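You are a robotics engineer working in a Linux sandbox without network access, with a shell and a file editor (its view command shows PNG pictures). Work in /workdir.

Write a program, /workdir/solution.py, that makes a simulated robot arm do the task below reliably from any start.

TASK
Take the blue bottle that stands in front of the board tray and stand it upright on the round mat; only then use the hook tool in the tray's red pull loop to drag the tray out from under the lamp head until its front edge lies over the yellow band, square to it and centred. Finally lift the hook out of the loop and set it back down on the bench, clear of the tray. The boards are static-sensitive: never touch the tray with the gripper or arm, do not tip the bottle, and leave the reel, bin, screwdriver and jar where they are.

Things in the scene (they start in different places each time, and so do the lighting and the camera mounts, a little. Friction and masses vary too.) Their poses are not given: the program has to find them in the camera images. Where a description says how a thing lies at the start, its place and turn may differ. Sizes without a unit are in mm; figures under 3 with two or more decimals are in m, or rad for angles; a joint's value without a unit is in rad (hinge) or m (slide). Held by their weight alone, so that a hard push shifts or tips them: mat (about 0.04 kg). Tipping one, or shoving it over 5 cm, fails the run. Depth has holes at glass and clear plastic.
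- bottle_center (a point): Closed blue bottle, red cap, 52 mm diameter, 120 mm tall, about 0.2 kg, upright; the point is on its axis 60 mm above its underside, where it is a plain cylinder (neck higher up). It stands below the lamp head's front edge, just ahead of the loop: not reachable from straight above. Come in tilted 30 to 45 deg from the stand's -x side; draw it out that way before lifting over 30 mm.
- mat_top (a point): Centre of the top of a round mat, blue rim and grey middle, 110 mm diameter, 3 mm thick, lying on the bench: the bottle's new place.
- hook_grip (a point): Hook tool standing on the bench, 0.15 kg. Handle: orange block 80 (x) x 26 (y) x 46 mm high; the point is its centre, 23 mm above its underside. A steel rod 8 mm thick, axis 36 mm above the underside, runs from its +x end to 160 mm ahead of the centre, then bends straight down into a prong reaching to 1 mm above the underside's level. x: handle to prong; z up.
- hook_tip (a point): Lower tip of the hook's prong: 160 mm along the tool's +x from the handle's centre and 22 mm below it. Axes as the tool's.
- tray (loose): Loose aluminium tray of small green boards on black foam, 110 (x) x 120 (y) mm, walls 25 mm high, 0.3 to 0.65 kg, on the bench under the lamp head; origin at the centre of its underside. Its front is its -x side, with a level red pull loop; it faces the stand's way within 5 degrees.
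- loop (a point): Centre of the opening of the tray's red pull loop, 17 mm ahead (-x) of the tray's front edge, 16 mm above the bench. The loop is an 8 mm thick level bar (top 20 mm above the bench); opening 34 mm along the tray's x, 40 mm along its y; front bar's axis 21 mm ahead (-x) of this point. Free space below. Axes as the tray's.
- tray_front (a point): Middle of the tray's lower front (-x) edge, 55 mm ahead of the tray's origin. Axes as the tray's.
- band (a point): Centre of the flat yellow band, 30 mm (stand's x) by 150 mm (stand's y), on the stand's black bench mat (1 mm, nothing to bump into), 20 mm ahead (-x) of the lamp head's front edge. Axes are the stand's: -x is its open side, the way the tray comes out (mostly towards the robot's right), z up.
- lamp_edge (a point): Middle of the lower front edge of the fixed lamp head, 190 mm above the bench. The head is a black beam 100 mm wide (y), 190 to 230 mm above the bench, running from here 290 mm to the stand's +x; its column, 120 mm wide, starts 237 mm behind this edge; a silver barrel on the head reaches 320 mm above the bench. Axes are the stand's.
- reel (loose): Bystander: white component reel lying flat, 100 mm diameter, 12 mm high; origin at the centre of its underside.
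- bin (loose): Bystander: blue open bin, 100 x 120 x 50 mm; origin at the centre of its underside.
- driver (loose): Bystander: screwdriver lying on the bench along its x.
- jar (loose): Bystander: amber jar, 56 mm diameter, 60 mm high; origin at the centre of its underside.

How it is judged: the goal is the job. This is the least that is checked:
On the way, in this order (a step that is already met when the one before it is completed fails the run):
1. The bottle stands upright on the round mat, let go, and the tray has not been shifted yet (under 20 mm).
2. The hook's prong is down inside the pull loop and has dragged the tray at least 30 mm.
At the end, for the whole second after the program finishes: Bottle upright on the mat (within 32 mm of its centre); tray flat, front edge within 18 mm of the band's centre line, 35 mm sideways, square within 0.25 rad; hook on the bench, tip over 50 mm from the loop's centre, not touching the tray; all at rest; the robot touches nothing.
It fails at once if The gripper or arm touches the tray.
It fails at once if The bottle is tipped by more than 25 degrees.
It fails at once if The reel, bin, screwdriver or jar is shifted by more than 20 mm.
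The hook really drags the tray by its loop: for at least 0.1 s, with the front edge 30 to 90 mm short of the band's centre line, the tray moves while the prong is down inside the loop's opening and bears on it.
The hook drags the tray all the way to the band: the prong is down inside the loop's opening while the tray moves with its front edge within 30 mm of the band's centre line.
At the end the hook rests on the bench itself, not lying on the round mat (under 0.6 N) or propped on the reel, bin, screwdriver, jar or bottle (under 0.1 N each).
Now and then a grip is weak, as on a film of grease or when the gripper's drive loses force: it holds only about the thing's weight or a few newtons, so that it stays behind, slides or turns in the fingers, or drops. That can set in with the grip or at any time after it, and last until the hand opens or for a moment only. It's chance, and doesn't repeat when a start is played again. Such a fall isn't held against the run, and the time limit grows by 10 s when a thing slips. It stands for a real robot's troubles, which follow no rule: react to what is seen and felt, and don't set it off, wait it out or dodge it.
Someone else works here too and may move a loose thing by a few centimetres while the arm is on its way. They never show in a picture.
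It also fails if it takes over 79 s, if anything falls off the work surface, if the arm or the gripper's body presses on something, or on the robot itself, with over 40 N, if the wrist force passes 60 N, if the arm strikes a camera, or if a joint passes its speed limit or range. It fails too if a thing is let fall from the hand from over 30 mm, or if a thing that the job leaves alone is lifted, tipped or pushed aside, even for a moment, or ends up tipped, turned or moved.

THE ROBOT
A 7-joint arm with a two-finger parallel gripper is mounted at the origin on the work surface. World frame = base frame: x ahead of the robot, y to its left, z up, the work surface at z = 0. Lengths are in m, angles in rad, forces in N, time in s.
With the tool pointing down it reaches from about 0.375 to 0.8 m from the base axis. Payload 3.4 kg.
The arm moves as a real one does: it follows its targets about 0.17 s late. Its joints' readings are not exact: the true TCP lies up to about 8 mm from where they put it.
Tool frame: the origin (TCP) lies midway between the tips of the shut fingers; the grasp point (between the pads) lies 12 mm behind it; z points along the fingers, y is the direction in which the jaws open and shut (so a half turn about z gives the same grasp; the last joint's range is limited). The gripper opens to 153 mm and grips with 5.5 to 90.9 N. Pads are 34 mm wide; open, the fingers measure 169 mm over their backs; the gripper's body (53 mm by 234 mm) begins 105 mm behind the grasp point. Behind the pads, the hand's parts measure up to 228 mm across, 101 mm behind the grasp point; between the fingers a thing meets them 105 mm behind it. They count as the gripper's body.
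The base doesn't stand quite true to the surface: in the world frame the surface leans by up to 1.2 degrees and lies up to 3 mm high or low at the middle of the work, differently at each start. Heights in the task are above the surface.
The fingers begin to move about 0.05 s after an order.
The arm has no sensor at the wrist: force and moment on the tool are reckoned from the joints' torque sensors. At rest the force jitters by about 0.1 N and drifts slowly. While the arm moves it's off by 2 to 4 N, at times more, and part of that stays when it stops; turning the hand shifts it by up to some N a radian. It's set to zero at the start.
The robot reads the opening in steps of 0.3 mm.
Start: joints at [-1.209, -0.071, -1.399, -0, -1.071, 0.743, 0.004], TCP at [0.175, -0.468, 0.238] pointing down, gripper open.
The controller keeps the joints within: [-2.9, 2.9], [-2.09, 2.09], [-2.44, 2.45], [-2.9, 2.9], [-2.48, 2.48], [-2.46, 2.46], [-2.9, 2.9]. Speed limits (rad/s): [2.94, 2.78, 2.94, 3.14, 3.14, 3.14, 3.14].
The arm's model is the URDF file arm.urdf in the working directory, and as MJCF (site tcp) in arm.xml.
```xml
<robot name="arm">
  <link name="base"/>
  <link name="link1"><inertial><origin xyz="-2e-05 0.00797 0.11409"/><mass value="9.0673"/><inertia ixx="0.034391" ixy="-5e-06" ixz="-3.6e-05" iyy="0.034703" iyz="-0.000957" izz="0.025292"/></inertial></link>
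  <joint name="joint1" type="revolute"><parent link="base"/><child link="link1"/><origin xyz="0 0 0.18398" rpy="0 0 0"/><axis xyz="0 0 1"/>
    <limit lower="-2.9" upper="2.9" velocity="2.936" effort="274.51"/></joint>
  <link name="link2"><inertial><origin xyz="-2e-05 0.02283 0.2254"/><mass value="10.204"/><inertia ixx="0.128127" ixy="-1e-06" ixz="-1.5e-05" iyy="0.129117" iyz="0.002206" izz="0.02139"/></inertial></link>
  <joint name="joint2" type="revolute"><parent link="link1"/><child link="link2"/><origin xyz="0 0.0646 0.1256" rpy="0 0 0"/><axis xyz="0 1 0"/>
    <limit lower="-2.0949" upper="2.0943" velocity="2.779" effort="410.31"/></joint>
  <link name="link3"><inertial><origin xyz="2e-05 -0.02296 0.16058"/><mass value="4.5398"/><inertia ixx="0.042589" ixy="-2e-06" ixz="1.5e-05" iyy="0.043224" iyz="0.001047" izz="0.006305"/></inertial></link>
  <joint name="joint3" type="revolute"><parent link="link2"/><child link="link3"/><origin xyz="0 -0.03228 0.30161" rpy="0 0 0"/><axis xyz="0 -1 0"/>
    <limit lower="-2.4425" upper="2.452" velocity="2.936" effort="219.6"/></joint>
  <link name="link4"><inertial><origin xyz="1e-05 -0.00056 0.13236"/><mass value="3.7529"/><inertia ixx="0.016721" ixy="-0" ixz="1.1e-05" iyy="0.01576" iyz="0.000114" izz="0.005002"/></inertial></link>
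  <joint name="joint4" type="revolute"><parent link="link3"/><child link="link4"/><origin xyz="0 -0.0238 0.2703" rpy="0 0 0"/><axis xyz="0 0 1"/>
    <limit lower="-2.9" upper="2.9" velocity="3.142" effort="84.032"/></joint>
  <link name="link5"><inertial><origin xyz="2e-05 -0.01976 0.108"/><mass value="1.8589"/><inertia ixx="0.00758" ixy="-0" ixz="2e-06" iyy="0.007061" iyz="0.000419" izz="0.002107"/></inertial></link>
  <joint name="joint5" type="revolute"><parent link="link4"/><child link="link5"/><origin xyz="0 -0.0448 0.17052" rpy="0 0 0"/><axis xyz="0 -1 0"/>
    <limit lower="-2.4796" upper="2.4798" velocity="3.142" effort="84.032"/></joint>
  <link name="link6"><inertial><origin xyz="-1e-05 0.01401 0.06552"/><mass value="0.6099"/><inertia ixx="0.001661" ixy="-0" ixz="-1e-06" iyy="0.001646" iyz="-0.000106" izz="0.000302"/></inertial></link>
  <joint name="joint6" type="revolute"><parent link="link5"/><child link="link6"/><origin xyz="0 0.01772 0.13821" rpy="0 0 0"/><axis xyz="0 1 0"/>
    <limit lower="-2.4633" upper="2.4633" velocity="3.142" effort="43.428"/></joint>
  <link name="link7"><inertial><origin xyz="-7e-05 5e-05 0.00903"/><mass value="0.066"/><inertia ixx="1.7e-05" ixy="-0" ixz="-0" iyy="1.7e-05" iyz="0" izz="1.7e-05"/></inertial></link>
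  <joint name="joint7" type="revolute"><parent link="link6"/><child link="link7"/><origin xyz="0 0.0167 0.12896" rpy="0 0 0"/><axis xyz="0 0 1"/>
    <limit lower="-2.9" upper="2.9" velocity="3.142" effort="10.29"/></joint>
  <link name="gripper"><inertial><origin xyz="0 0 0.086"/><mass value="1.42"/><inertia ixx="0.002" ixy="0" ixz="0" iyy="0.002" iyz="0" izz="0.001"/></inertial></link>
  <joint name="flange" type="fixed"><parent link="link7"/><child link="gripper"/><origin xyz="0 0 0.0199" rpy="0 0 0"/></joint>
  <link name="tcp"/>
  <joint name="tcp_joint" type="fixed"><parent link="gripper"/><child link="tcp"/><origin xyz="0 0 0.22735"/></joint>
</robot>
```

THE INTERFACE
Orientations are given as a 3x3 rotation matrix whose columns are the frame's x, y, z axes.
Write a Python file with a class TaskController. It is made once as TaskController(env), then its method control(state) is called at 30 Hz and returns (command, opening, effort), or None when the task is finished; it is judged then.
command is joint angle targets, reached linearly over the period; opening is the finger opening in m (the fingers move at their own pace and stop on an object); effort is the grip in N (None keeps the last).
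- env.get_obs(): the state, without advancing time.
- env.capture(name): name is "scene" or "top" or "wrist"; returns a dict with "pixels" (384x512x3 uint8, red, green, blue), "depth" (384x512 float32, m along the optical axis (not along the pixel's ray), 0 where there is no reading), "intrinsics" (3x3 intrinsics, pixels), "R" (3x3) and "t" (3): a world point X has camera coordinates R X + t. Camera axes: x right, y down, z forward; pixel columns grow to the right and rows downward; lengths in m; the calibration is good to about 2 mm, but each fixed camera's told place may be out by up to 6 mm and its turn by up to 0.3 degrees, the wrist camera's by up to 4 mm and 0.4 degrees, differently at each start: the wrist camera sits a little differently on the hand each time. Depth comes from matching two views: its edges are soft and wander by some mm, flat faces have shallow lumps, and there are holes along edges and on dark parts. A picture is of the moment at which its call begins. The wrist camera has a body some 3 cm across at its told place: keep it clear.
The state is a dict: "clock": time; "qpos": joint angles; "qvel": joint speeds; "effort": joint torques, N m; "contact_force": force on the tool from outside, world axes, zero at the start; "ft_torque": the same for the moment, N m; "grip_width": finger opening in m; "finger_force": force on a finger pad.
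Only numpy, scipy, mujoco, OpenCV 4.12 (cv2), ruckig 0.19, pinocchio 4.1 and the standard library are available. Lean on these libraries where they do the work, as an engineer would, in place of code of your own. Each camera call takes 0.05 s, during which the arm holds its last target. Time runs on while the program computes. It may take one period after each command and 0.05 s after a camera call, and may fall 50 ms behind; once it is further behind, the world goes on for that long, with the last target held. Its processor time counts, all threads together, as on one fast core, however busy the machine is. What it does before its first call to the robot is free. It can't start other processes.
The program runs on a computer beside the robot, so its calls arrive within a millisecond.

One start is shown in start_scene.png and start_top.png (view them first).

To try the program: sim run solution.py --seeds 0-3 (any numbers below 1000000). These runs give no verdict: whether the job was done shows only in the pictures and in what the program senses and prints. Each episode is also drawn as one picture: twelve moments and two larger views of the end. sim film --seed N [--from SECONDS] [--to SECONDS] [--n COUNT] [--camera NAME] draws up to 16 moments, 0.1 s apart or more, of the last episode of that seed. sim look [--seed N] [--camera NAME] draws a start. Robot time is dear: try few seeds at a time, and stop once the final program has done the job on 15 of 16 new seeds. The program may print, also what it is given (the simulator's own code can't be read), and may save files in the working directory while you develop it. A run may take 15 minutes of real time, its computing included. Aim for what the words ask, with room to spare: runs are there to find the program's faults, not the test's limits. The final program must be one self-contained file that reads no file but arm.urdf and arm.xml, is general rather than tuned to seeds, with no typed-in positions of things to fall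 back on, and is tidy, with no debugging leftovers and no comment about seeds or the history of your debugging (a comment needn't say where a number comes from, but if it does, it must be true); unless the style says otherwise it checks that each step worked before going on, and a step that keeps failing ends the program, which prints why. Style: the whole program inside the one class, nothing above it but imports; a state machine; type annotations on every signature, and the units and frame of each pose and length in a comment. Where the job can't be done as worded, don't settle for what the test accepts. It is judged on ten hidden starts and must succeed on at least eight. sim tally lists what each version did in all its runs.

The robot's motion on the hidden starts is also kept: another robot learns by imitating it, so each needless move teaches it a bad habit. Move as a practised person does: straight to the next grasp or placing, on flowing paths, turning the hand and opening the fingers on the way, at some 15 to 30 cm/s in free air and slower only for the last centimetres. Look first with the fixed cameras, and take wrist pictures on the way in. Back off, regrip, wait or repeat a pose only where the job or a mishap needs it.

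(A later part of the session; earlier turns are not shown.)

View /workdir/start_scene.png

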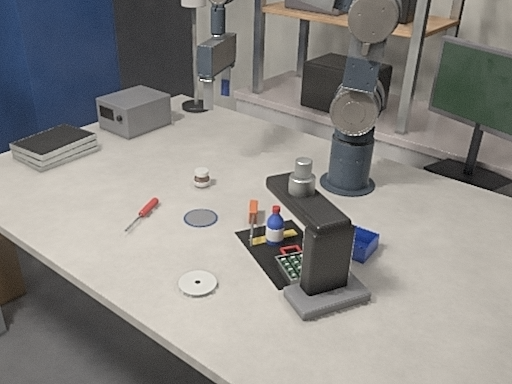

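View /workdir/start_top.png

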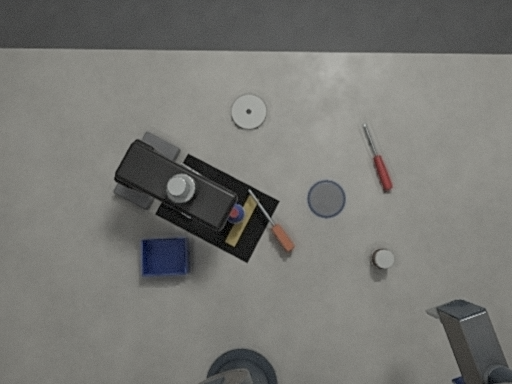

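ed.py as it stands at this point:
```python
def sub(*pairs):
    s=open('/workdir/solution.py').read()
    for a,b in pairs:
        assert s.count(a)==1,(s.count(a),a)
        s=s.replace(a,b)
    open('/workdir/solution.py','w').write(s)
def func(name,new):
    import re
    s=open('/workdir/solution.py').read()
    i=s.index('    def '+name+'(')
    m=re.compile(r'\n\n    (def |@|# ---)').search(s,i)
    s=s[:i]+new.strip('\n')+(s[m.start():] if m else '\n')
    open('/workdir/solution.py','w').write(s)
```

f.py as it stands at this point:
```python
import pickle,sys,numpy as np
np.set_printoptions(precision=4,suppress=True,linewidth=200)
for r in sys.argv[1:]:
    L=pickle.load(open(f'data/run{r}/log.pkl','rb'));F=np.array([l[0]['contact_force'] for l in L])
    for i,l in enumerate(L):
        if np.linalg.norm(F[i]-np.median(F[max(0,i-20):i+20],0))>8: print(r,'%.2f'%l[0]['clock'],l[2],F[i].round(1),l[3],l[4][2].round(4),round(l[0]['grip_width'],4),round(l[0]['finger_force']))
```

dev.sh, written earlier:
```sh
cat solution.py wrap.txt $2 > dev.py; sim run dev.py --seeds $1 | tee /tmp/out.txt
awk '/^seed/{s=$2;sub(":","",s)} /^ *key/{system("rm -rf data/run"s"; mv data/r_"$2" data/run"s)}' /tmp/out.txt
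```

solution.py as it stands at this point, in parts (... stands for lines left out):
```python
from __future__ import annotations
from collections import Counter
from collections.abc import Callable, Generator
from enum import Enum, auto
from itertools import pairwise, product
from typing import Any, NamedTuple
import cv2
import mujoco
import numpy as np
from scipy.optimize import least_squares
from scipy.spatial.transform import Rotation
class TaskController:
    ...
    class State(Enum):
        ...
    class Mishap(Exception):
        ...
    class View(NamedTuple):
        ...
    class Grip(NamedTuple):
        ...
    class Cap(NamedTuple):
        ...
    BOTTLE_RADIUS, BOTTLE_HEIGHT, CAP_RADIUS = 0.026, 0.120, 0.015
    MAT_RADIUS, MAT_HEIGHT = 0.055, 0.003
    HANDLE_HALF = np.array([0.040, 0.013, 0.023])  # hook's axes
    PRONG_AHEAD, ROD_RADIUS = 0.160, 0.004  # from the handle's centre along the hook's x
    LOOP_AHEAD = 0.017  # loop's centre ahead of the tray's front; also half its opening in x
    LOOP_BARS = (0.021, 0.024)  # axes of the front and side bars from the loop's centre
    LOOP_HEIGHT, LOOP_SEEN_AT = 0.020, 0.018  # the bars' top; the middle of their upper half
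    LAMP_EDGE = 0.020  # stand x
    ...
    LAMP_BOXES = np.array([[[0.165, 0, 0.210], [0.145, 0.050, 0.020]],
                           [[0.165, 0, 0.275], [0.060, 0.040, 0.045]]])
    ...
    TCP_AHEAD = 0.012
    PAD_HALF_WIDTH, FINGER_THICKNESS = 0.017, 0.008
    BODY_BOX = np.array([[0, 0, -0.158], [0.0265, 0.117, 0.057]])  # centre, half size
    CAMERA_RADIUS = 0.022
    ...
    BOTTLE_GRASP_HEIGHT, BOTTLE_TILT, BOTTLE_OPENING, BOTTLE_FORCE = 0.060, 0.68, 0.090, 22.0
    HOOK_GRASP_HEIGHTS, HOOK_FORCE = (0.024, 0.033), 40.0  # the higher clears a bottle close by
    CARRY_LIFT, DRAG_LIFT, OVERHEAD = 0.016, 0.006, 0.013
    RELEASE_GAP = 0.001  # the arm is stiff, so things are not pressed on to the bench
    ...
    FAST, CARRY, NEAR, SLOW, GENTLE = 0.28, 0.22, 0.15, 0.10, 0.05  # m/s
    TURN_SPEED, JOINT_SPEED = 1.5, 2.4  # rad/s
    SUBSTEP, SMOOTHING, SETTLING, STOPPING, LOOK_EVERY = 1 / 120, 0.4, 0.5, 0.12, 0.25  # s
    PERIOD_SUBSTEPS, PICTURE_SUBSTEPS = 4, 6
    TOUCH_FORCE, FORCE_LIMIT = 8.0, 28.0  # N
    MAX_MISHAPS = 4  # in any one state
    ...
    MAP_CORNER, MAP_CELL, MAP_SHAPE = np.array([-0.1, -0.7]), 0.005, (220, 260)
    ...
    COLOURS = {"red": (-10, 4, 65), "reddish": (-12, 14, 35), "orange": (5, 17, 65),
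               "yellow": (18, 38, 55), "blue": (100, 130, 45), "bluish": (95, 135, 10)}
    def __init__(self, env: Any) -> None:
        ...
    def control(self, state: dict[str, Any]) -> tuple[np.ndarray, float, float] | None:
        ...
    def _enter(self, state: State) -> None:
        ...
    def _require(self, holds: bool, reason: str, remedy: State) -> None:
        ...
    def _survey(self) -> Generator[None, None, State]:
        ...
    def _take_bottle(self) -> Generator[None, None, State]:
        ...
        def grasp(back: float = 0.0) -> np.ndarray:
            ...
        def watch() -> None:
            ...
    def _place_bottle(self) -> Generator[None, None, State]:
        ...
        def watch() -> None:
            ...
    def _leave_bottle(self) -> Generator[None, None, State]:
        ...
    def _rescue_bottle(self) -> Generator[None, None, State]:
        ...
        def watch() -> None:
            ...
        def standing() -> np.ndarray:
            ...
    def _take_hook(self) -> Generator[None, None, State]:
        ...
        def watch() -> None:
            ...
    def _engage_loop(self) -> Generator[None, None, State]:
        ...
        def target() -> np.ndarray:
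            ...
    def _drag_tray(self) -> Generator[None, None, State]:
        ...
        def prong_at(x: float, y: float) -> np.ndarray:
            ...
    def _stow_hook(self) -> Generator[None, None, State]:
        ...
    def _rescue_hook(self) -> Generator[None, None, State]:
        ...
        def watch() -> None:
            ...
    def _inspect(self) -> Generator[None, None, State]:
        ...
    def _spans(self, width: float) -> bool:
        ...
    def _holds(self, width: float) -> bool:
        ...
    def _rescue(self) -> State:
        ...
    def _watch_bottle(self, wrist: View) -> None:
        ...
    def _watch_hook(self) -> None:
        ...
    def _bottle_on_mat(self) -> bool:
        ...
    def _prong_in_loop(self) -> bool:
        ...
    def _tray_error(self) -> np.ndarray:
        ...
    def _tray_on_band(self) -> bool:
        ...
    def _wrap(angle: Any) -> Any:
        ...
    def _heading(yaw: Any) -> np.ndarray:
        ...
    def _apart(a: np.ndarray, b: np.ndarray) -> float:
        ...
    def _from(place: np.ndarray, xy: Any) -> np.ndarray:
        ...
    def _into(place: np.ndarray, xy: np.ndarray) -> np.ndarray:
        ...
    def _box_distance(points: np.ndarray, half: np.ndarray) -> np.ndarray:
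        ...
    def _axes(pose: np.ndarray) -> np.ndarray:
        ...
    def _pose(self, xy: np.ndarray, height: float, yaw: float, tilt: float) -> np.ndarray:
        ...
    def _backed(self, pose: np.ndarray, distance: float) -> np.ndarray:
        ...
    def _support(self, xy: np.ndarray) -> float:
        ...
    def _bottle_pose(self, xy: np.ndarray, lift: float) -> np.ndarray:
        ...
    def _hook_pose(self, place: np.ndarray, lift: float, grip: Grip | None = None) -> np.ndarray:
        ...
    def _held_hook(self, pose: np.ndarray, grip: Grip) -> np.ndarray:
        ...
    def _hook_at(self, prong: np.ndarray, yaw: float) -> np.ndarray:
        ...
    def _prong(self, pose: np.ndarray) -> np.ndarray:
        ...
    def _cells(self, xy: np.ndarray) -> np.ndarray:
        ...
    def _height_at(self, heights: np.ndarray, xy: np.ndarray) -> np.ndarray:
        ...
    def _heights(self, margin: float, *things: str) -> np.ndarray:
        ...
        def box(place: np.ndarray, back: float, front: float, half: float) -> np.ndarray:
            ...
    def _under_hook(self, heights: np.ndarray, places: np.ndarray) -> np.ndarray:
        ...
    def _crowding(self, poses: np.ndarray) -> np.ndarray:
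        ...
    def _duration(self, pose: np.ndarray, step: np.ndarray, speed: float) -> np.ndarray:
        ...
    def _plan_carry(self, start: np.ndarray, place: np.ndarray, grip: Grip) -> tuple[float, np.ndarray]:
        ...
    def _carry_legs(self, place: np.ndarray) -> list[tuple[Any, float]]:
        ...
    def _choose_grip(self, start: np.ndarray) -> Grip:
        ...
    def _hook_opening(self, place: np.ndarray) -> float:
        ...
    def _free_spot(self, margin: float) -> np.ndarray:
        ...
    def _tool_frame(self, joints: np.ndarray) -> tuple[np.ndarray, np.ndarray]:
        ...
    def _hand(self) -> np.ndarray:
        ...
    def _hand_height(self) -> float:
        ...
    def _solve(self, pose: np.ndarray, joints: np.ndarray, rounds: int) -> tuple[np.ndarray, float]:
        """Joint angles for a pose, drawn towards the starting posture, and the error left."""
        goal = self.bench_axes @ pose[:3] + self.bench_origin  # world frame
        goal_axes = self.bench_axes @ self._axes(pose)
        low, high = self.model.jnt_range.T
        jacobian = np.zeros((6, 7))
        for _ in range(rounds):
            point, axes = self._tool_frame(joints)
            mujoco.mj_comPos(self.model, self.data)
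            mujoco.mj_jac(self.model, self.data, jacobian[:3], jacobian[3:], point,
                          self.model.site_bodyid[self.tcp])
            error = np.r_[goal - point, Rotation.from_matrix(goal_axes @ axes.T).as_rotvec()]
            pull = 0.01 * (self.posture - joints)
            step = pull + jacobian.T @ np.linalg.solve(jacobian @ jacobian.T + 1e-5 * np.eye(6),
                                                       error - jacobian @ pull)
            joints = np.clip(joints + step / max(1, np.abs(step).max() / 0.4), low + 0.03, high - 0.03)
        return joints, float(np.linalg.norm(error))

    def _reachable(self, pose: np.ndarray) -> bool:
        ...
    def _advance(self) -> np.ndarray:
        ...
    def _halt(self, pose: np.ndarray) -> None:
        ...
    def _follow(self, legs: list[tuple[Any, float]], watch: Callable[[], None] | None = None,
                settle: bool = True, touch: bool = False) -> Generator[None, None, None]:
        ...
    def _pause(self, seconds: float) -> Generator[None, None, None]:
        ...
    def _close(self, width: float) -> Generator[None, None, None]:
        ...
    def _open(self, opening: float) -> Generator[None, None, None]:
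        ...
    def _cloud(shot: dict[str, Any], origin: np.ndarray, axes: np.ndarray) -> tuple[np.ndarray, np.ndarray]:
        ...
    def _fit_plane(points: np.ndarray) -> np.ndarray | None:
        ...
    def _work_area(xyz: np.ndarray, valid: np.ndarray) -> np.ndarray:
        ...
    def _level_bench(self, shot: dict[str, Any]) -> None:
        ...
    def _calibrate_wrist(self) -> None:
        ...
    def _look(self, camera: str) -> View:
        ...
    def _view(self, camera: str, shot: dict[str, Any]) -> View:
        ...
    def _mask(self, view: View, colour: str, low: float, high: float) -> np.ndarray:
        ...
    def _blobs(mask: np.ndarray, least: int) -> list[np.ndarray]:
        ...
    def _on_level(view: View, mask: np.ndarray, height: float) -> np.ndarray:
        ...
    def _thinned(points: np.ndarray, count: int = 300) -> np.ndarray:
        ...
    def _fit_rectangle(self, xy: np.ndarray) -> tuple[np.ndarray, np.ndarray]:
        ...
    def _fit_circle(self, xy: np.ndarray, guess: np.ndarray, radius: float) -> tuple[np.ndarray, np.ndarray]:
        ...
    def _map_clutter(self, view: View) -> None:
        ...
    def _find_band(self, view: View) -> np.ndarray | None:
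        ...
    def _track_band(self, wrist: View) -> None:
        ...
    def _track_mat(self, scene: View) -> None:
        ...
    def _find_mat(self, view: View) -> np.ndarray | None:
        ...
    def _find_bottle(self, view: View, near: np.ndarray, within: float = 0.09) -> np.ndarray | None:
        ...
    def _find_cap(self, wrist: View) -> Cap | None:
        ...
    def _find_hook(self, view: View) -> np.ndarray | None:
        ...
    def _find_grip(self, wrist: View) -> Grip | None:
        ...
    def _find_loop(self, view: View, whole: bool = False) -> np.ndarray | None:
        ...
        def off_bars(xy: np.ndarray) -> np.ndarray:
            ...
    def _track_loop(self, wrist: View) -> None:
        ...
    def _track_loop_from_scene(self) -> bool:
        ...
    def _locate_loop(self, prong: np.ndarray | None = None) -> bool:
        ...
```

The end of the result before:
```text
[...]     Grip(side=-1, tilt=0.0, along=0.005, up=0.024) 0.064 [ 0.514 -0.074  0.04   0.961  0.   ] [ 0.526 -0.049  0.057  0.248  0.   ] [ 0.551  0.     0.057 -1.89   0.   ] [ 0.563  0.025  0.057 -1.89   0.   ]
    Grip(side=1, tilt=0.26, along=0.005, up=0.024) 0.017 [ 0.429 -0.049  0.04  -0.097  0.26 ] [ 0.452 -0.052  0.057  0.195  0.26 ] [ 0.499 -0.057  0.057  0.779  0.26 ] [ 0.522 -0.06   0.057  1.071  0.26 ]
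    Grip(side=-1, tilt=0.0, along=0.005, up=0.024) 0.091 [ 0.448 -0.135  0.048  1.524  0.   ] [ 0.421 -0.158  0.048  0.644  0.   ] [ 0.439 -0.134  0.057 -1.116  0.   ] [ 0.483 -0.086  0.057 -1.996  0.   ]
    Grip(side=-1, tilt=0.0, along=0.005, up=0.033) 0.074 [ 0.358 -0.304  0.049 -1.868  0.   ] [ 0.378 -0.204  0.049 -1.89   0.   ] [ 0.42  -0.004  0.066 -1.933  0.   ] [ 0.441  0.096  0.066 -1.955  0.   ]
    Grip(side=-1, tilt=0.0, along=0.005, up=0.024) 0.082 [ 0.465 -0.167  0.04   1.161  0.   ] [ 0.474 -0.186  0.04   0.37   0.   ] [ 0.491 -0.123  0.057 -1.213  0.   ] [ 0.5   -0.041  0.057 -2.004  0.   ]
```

```bash
cd /workdir; cat > e9.py <<'E'
from ed import *
sub(('''            pull = 0.01 * (self.posture - joints)
''','''            pull = (0.01 * (self.posture - joints)
                    + 0.15 * (np.clip(joints, low + 0.35, high - 0.35) - joints))
'''),('low + 0.03, high - 0.03','low + 0.05, high - 0.05'),
('"""Joint angles for a pose, drawn towards the starting posture, and the error left."""','"""Joint angles for a pose, near the starting posture and off the limits; the error left."""'))
E
python3 e9.py; export OMP_NUM_THREADS=1 OPENBLAS_NUM_THREADS=1; python3 fuzz.py | awk '{print $1,$NF}' | xargs;  bash dev.sh 0-1 tamper.txt; python3 f.py 0 1
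```

```text
16 mg3=0.18 33 mg3=0.40 44 mg3=0.44 85 mg3=0.38 92 mg3=0.57 117 mg3=0.36 136 mg7=0.24 151 mg3=0.52 163 mg7=0.44 176 mg3=0.31 266 mg3=0.20 269 mg3=0.40 293 mg3=0.39 13 13
seed 0: ran (22.27 s)
  peaks (forces smoothed over 0.04 s; joint_speed as a share of its limit): {'wrist_N': 19.68, 'joint_speed': 0.39}
  printed:
    inject grease 4.15
    4.6 s, PLACE_BOTTLE: the bottle slipped -> RESCUE_BOTTLE
    inject drop 13.35
    13.4 s, ENGAGE_LOOP: the grip gave way -> RESCUE_HOOK
    Done: bottle 6 mm from the mat's centre, tray front (3, -2) mm and 0.01 rad from the band, prong 75 mm from the loop.
    key 0.05433
seed 1: ran (23.35 s, 0.07 s of it while the program computed)
  peaks (forces smoothed over 0.04 s; joint_speed as a share of its limit): {'wrist_N': 7.63, 'joint_speed': 0.61}
  printed:
    inject drop 5.45
    5.6 s, PLACE_BOTTLE: the grip gave way -> RESCUE_BOTTLE
    inject drop 17.53
    17.6 s, STOW_HOOK: the grip gave way -> RESCUE_HOOK
    18.1 s, RESCUE_HOOK: the hook fell -> RESCUE_HOOK
    21.9 s, RESCUE_HOOK: no standing hook is to be seen -> FAILED
    key 0.03242
seed 0 drawn, picture: /workdir/pics/film_28_0.png
seed 1 drawn, picture: /workdir/pics/film_28_1.png
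2 run
0 13.88 RESCUE_HOOK [-10.1 -10.6  12.7] [ 0.488  -0.0306  0.0512  1.3051  0.26  ] 0.0512 0.0244 40
0 13.92 RESCUE_HOOK [-12.7 -12.4  20.4] [ 0.488  -0.0306  0.0512  1.3049  0.2602] 0.0512 0.0244 40
```

```bash
cd /workdir; awk '$1>13&&$1<16' data/run0/txt| cut -c1-90;awk '$1>5.3&&$1<6.5' data/run1/txt| cut -c1-90; awk '$1>17.3' data/run1/txt| cut -c1-90; sim film --seed 1 --from 17.5 --to 18.6 --n 12 --camera wrist
```

View /workdir/pics/film_28_1.png

```text
13.17 #42 wrist _find_grip [1.     0.264  0.0053 0.0236] floor [-0.0153 -0.0045] -0.0052
13.42 === RESCUE_HOOK [ 0.4853 -0.0553  0.0509  1.4065  0.2583]
13.55 #43 wrist _find_grip [ 1.      0.2779 -0.0015  0.0106] floor [-0.0154 -0.0051] -0.00
13.55 #43 wrist _free_spot [ 0.4857 -0.0347  1.3056] floor [-0.0154 -0.0051] -0.0054
13.63 #44 wrist _find_grip [ 1.      0.2778 -0.0017  0.0109] floor [-0.0156 -0.0051] -0.00
14.28 #45 wrist _find_grip [ 1.      0.2755 -0.0018  0.0103] floor [-0.0156 -0.0049] -0.00
14.33 #46 top _find_loop None floor [-0.0156 -0.0049] -0.0055
14.38 #47 scene _find_loop None floor [-0.0156 -0.0049] -0.0055
14.38 === TAKE_HOOK [ 0.4882 -0.0312  0.0511  1.304   0.2601]
14.38 #47 scene _choose_grip [1.    0.26  0.005 0.024] floor [-0.0156 -0.0049] -0.0055
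14.47 #48 wrist _find_hook None floor [-0.0158 -0.0049] -0.0055
14.75 #49 wrist _find_hook None floor [-0.0159 -0.0051] -0.0054
15.03 #50 wrist _find_hook None floor [-0.0154 -0.0045] -0.0053
15.55 #51 wrist _find_grip [1.     0.2728 0.0137 0.0237] floor [-0.0153 -0.0042] -0.0053
15.55 === ENGAGE_LOOP [ 0.49   -0.0247  0.0185  1.304   0.2599]
15.63 #52 wrist _find_grip [1.     0.266  0.0138 0.0235] floor [-0.0153 -0.0047] -0.0053
15.92 #53 wrist _find_grip [1.     0.2691 0.0137 0.0236] floor [-0.0153 -0.0046] -0.0053
5.45 #15 wrist _find_cap [-0.0368 -0.0002 -0.0471  0.6868] floor [-0.0077 -0.0087] 0.0000
5.45 #15 wrist _find_loop [0.5766 0.1356 1.3798] floor [-0.0077 -0.0087] 0.0000
5.57 === RESCUE_BOTTLE [ 0.5938 -0.0627  0.0768  1.3913  0.68  ]
5.70 #16 wrist _find_cap [-0.0283 -0.0001 -0.0323  0.6874] floor [-0.0081 -0.0067] -0.0000
6.18 #17 wrist _find_bottle [ 0.6028 -0.0847] floor [-0.0081 -0.007 ] 0.0000
6.18 === TAKE_BOTTLE [ 0.6015 -0.0844  0.0775  1.3937  0.6802]
6.27 #18 wrist _find_band [0.558  0.0408 1.3973] floor [-0.0082 -0.007 ] 0.0000
6.27 #18 wrist _find_hook None floor [-0.0082 -0.007 ] 0.0000
6.27 #18 wrist _find_bottle [ 0.603  -0.0847] floor [-0.0082 -0.007 ] 0.0000
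17.45 #57 wrist _find_grip [-1.      0.008   0.0029  0.0331] floor [-0.0091 -0.005 ] 0.001
17.60 === RESCUE_HOOK [ 0.5225 -0.1535  0.0676 -1.7407  0.0004]
17.73 #58 wrist _find_grip None floor [-0.0093 -0.0045] 0.0018
17.73 #58 wrist _free_spot [ 0.4929 -0.2031 -4.8852] floor [-0.0093 -0.0045] 0.0018
17.82 #59 wrist _find_grip None floor [-0.0092 -0.0044] 0.0018
18.10 === RESCUE_HOOK [ 0.5111 -0.1749  0.0672 -1.7405 -0.    ]
18.73 #60 wrist _find_grip None floor [-0.0095 -0.004 ] 0.0019
19.48 #61 wrist _find_hook None floor [-0.0096 -0.0042] 0.0017
19.53 #62 top _find_hook None floor [-0.0096 -0.0042] 0.0017
20.42 #63 wrist _find_hook None floor [-0.0094 -0.0039] 0.0015
20.47 #64 top _find_hook None floor [-0.0094 -0.0039] 0.0015
21.88 #65 wrist _find_hook None floor [-0.0098  0.    ] 0.0022
21.93 #66 top _find_hook None floor [-0.0098  0.    ] 0.0022
21.93 === FAILED [ 0.469  -0.3812  0.1996 -1.744  -0.0007]
picture: /workdir/pics/part_2_1.png
```

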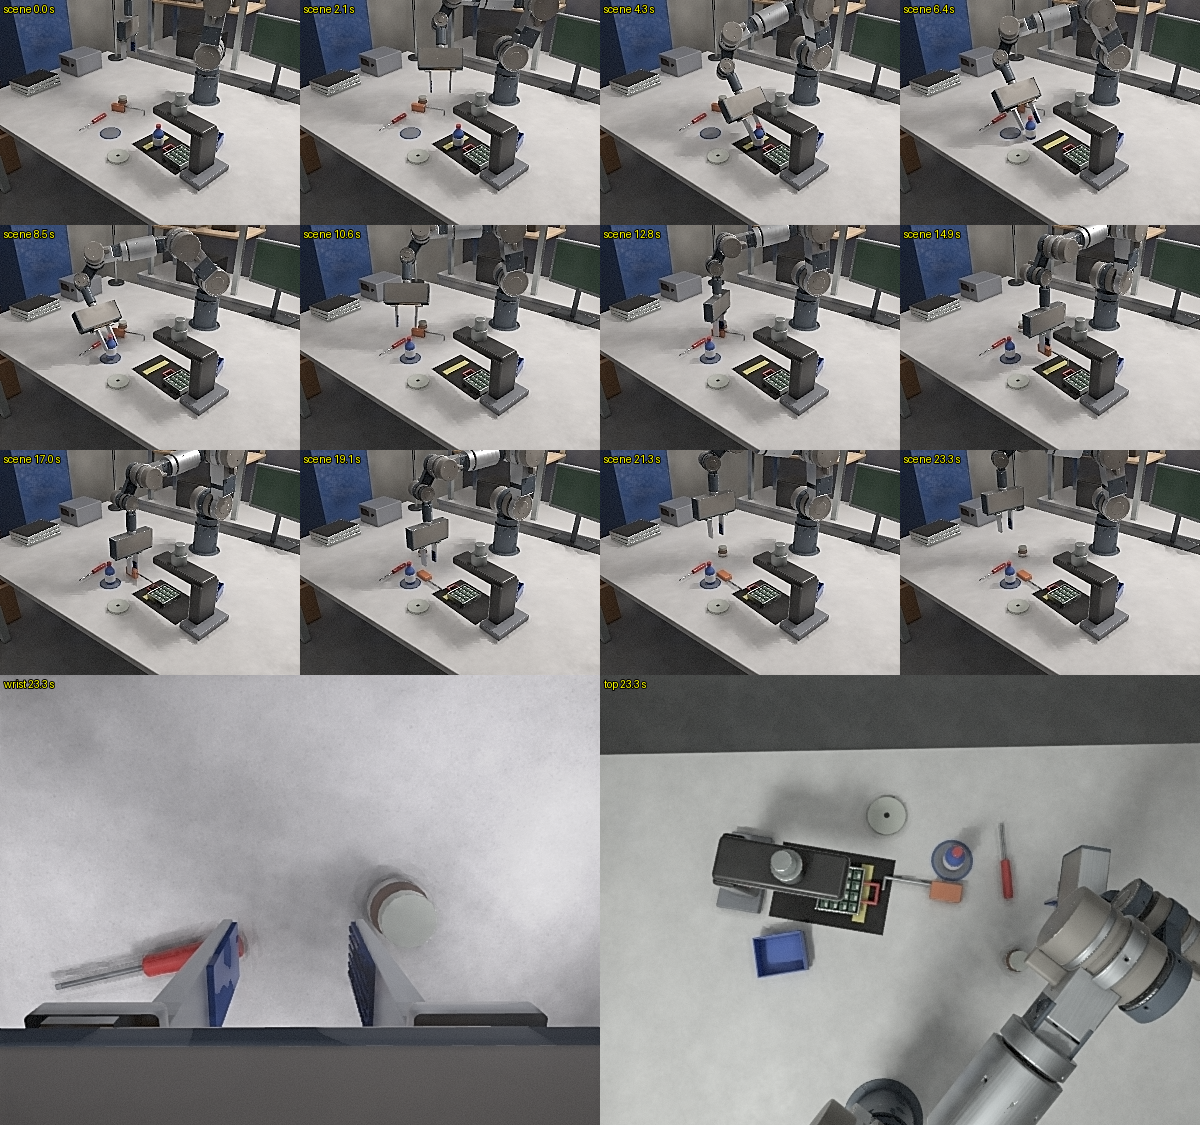

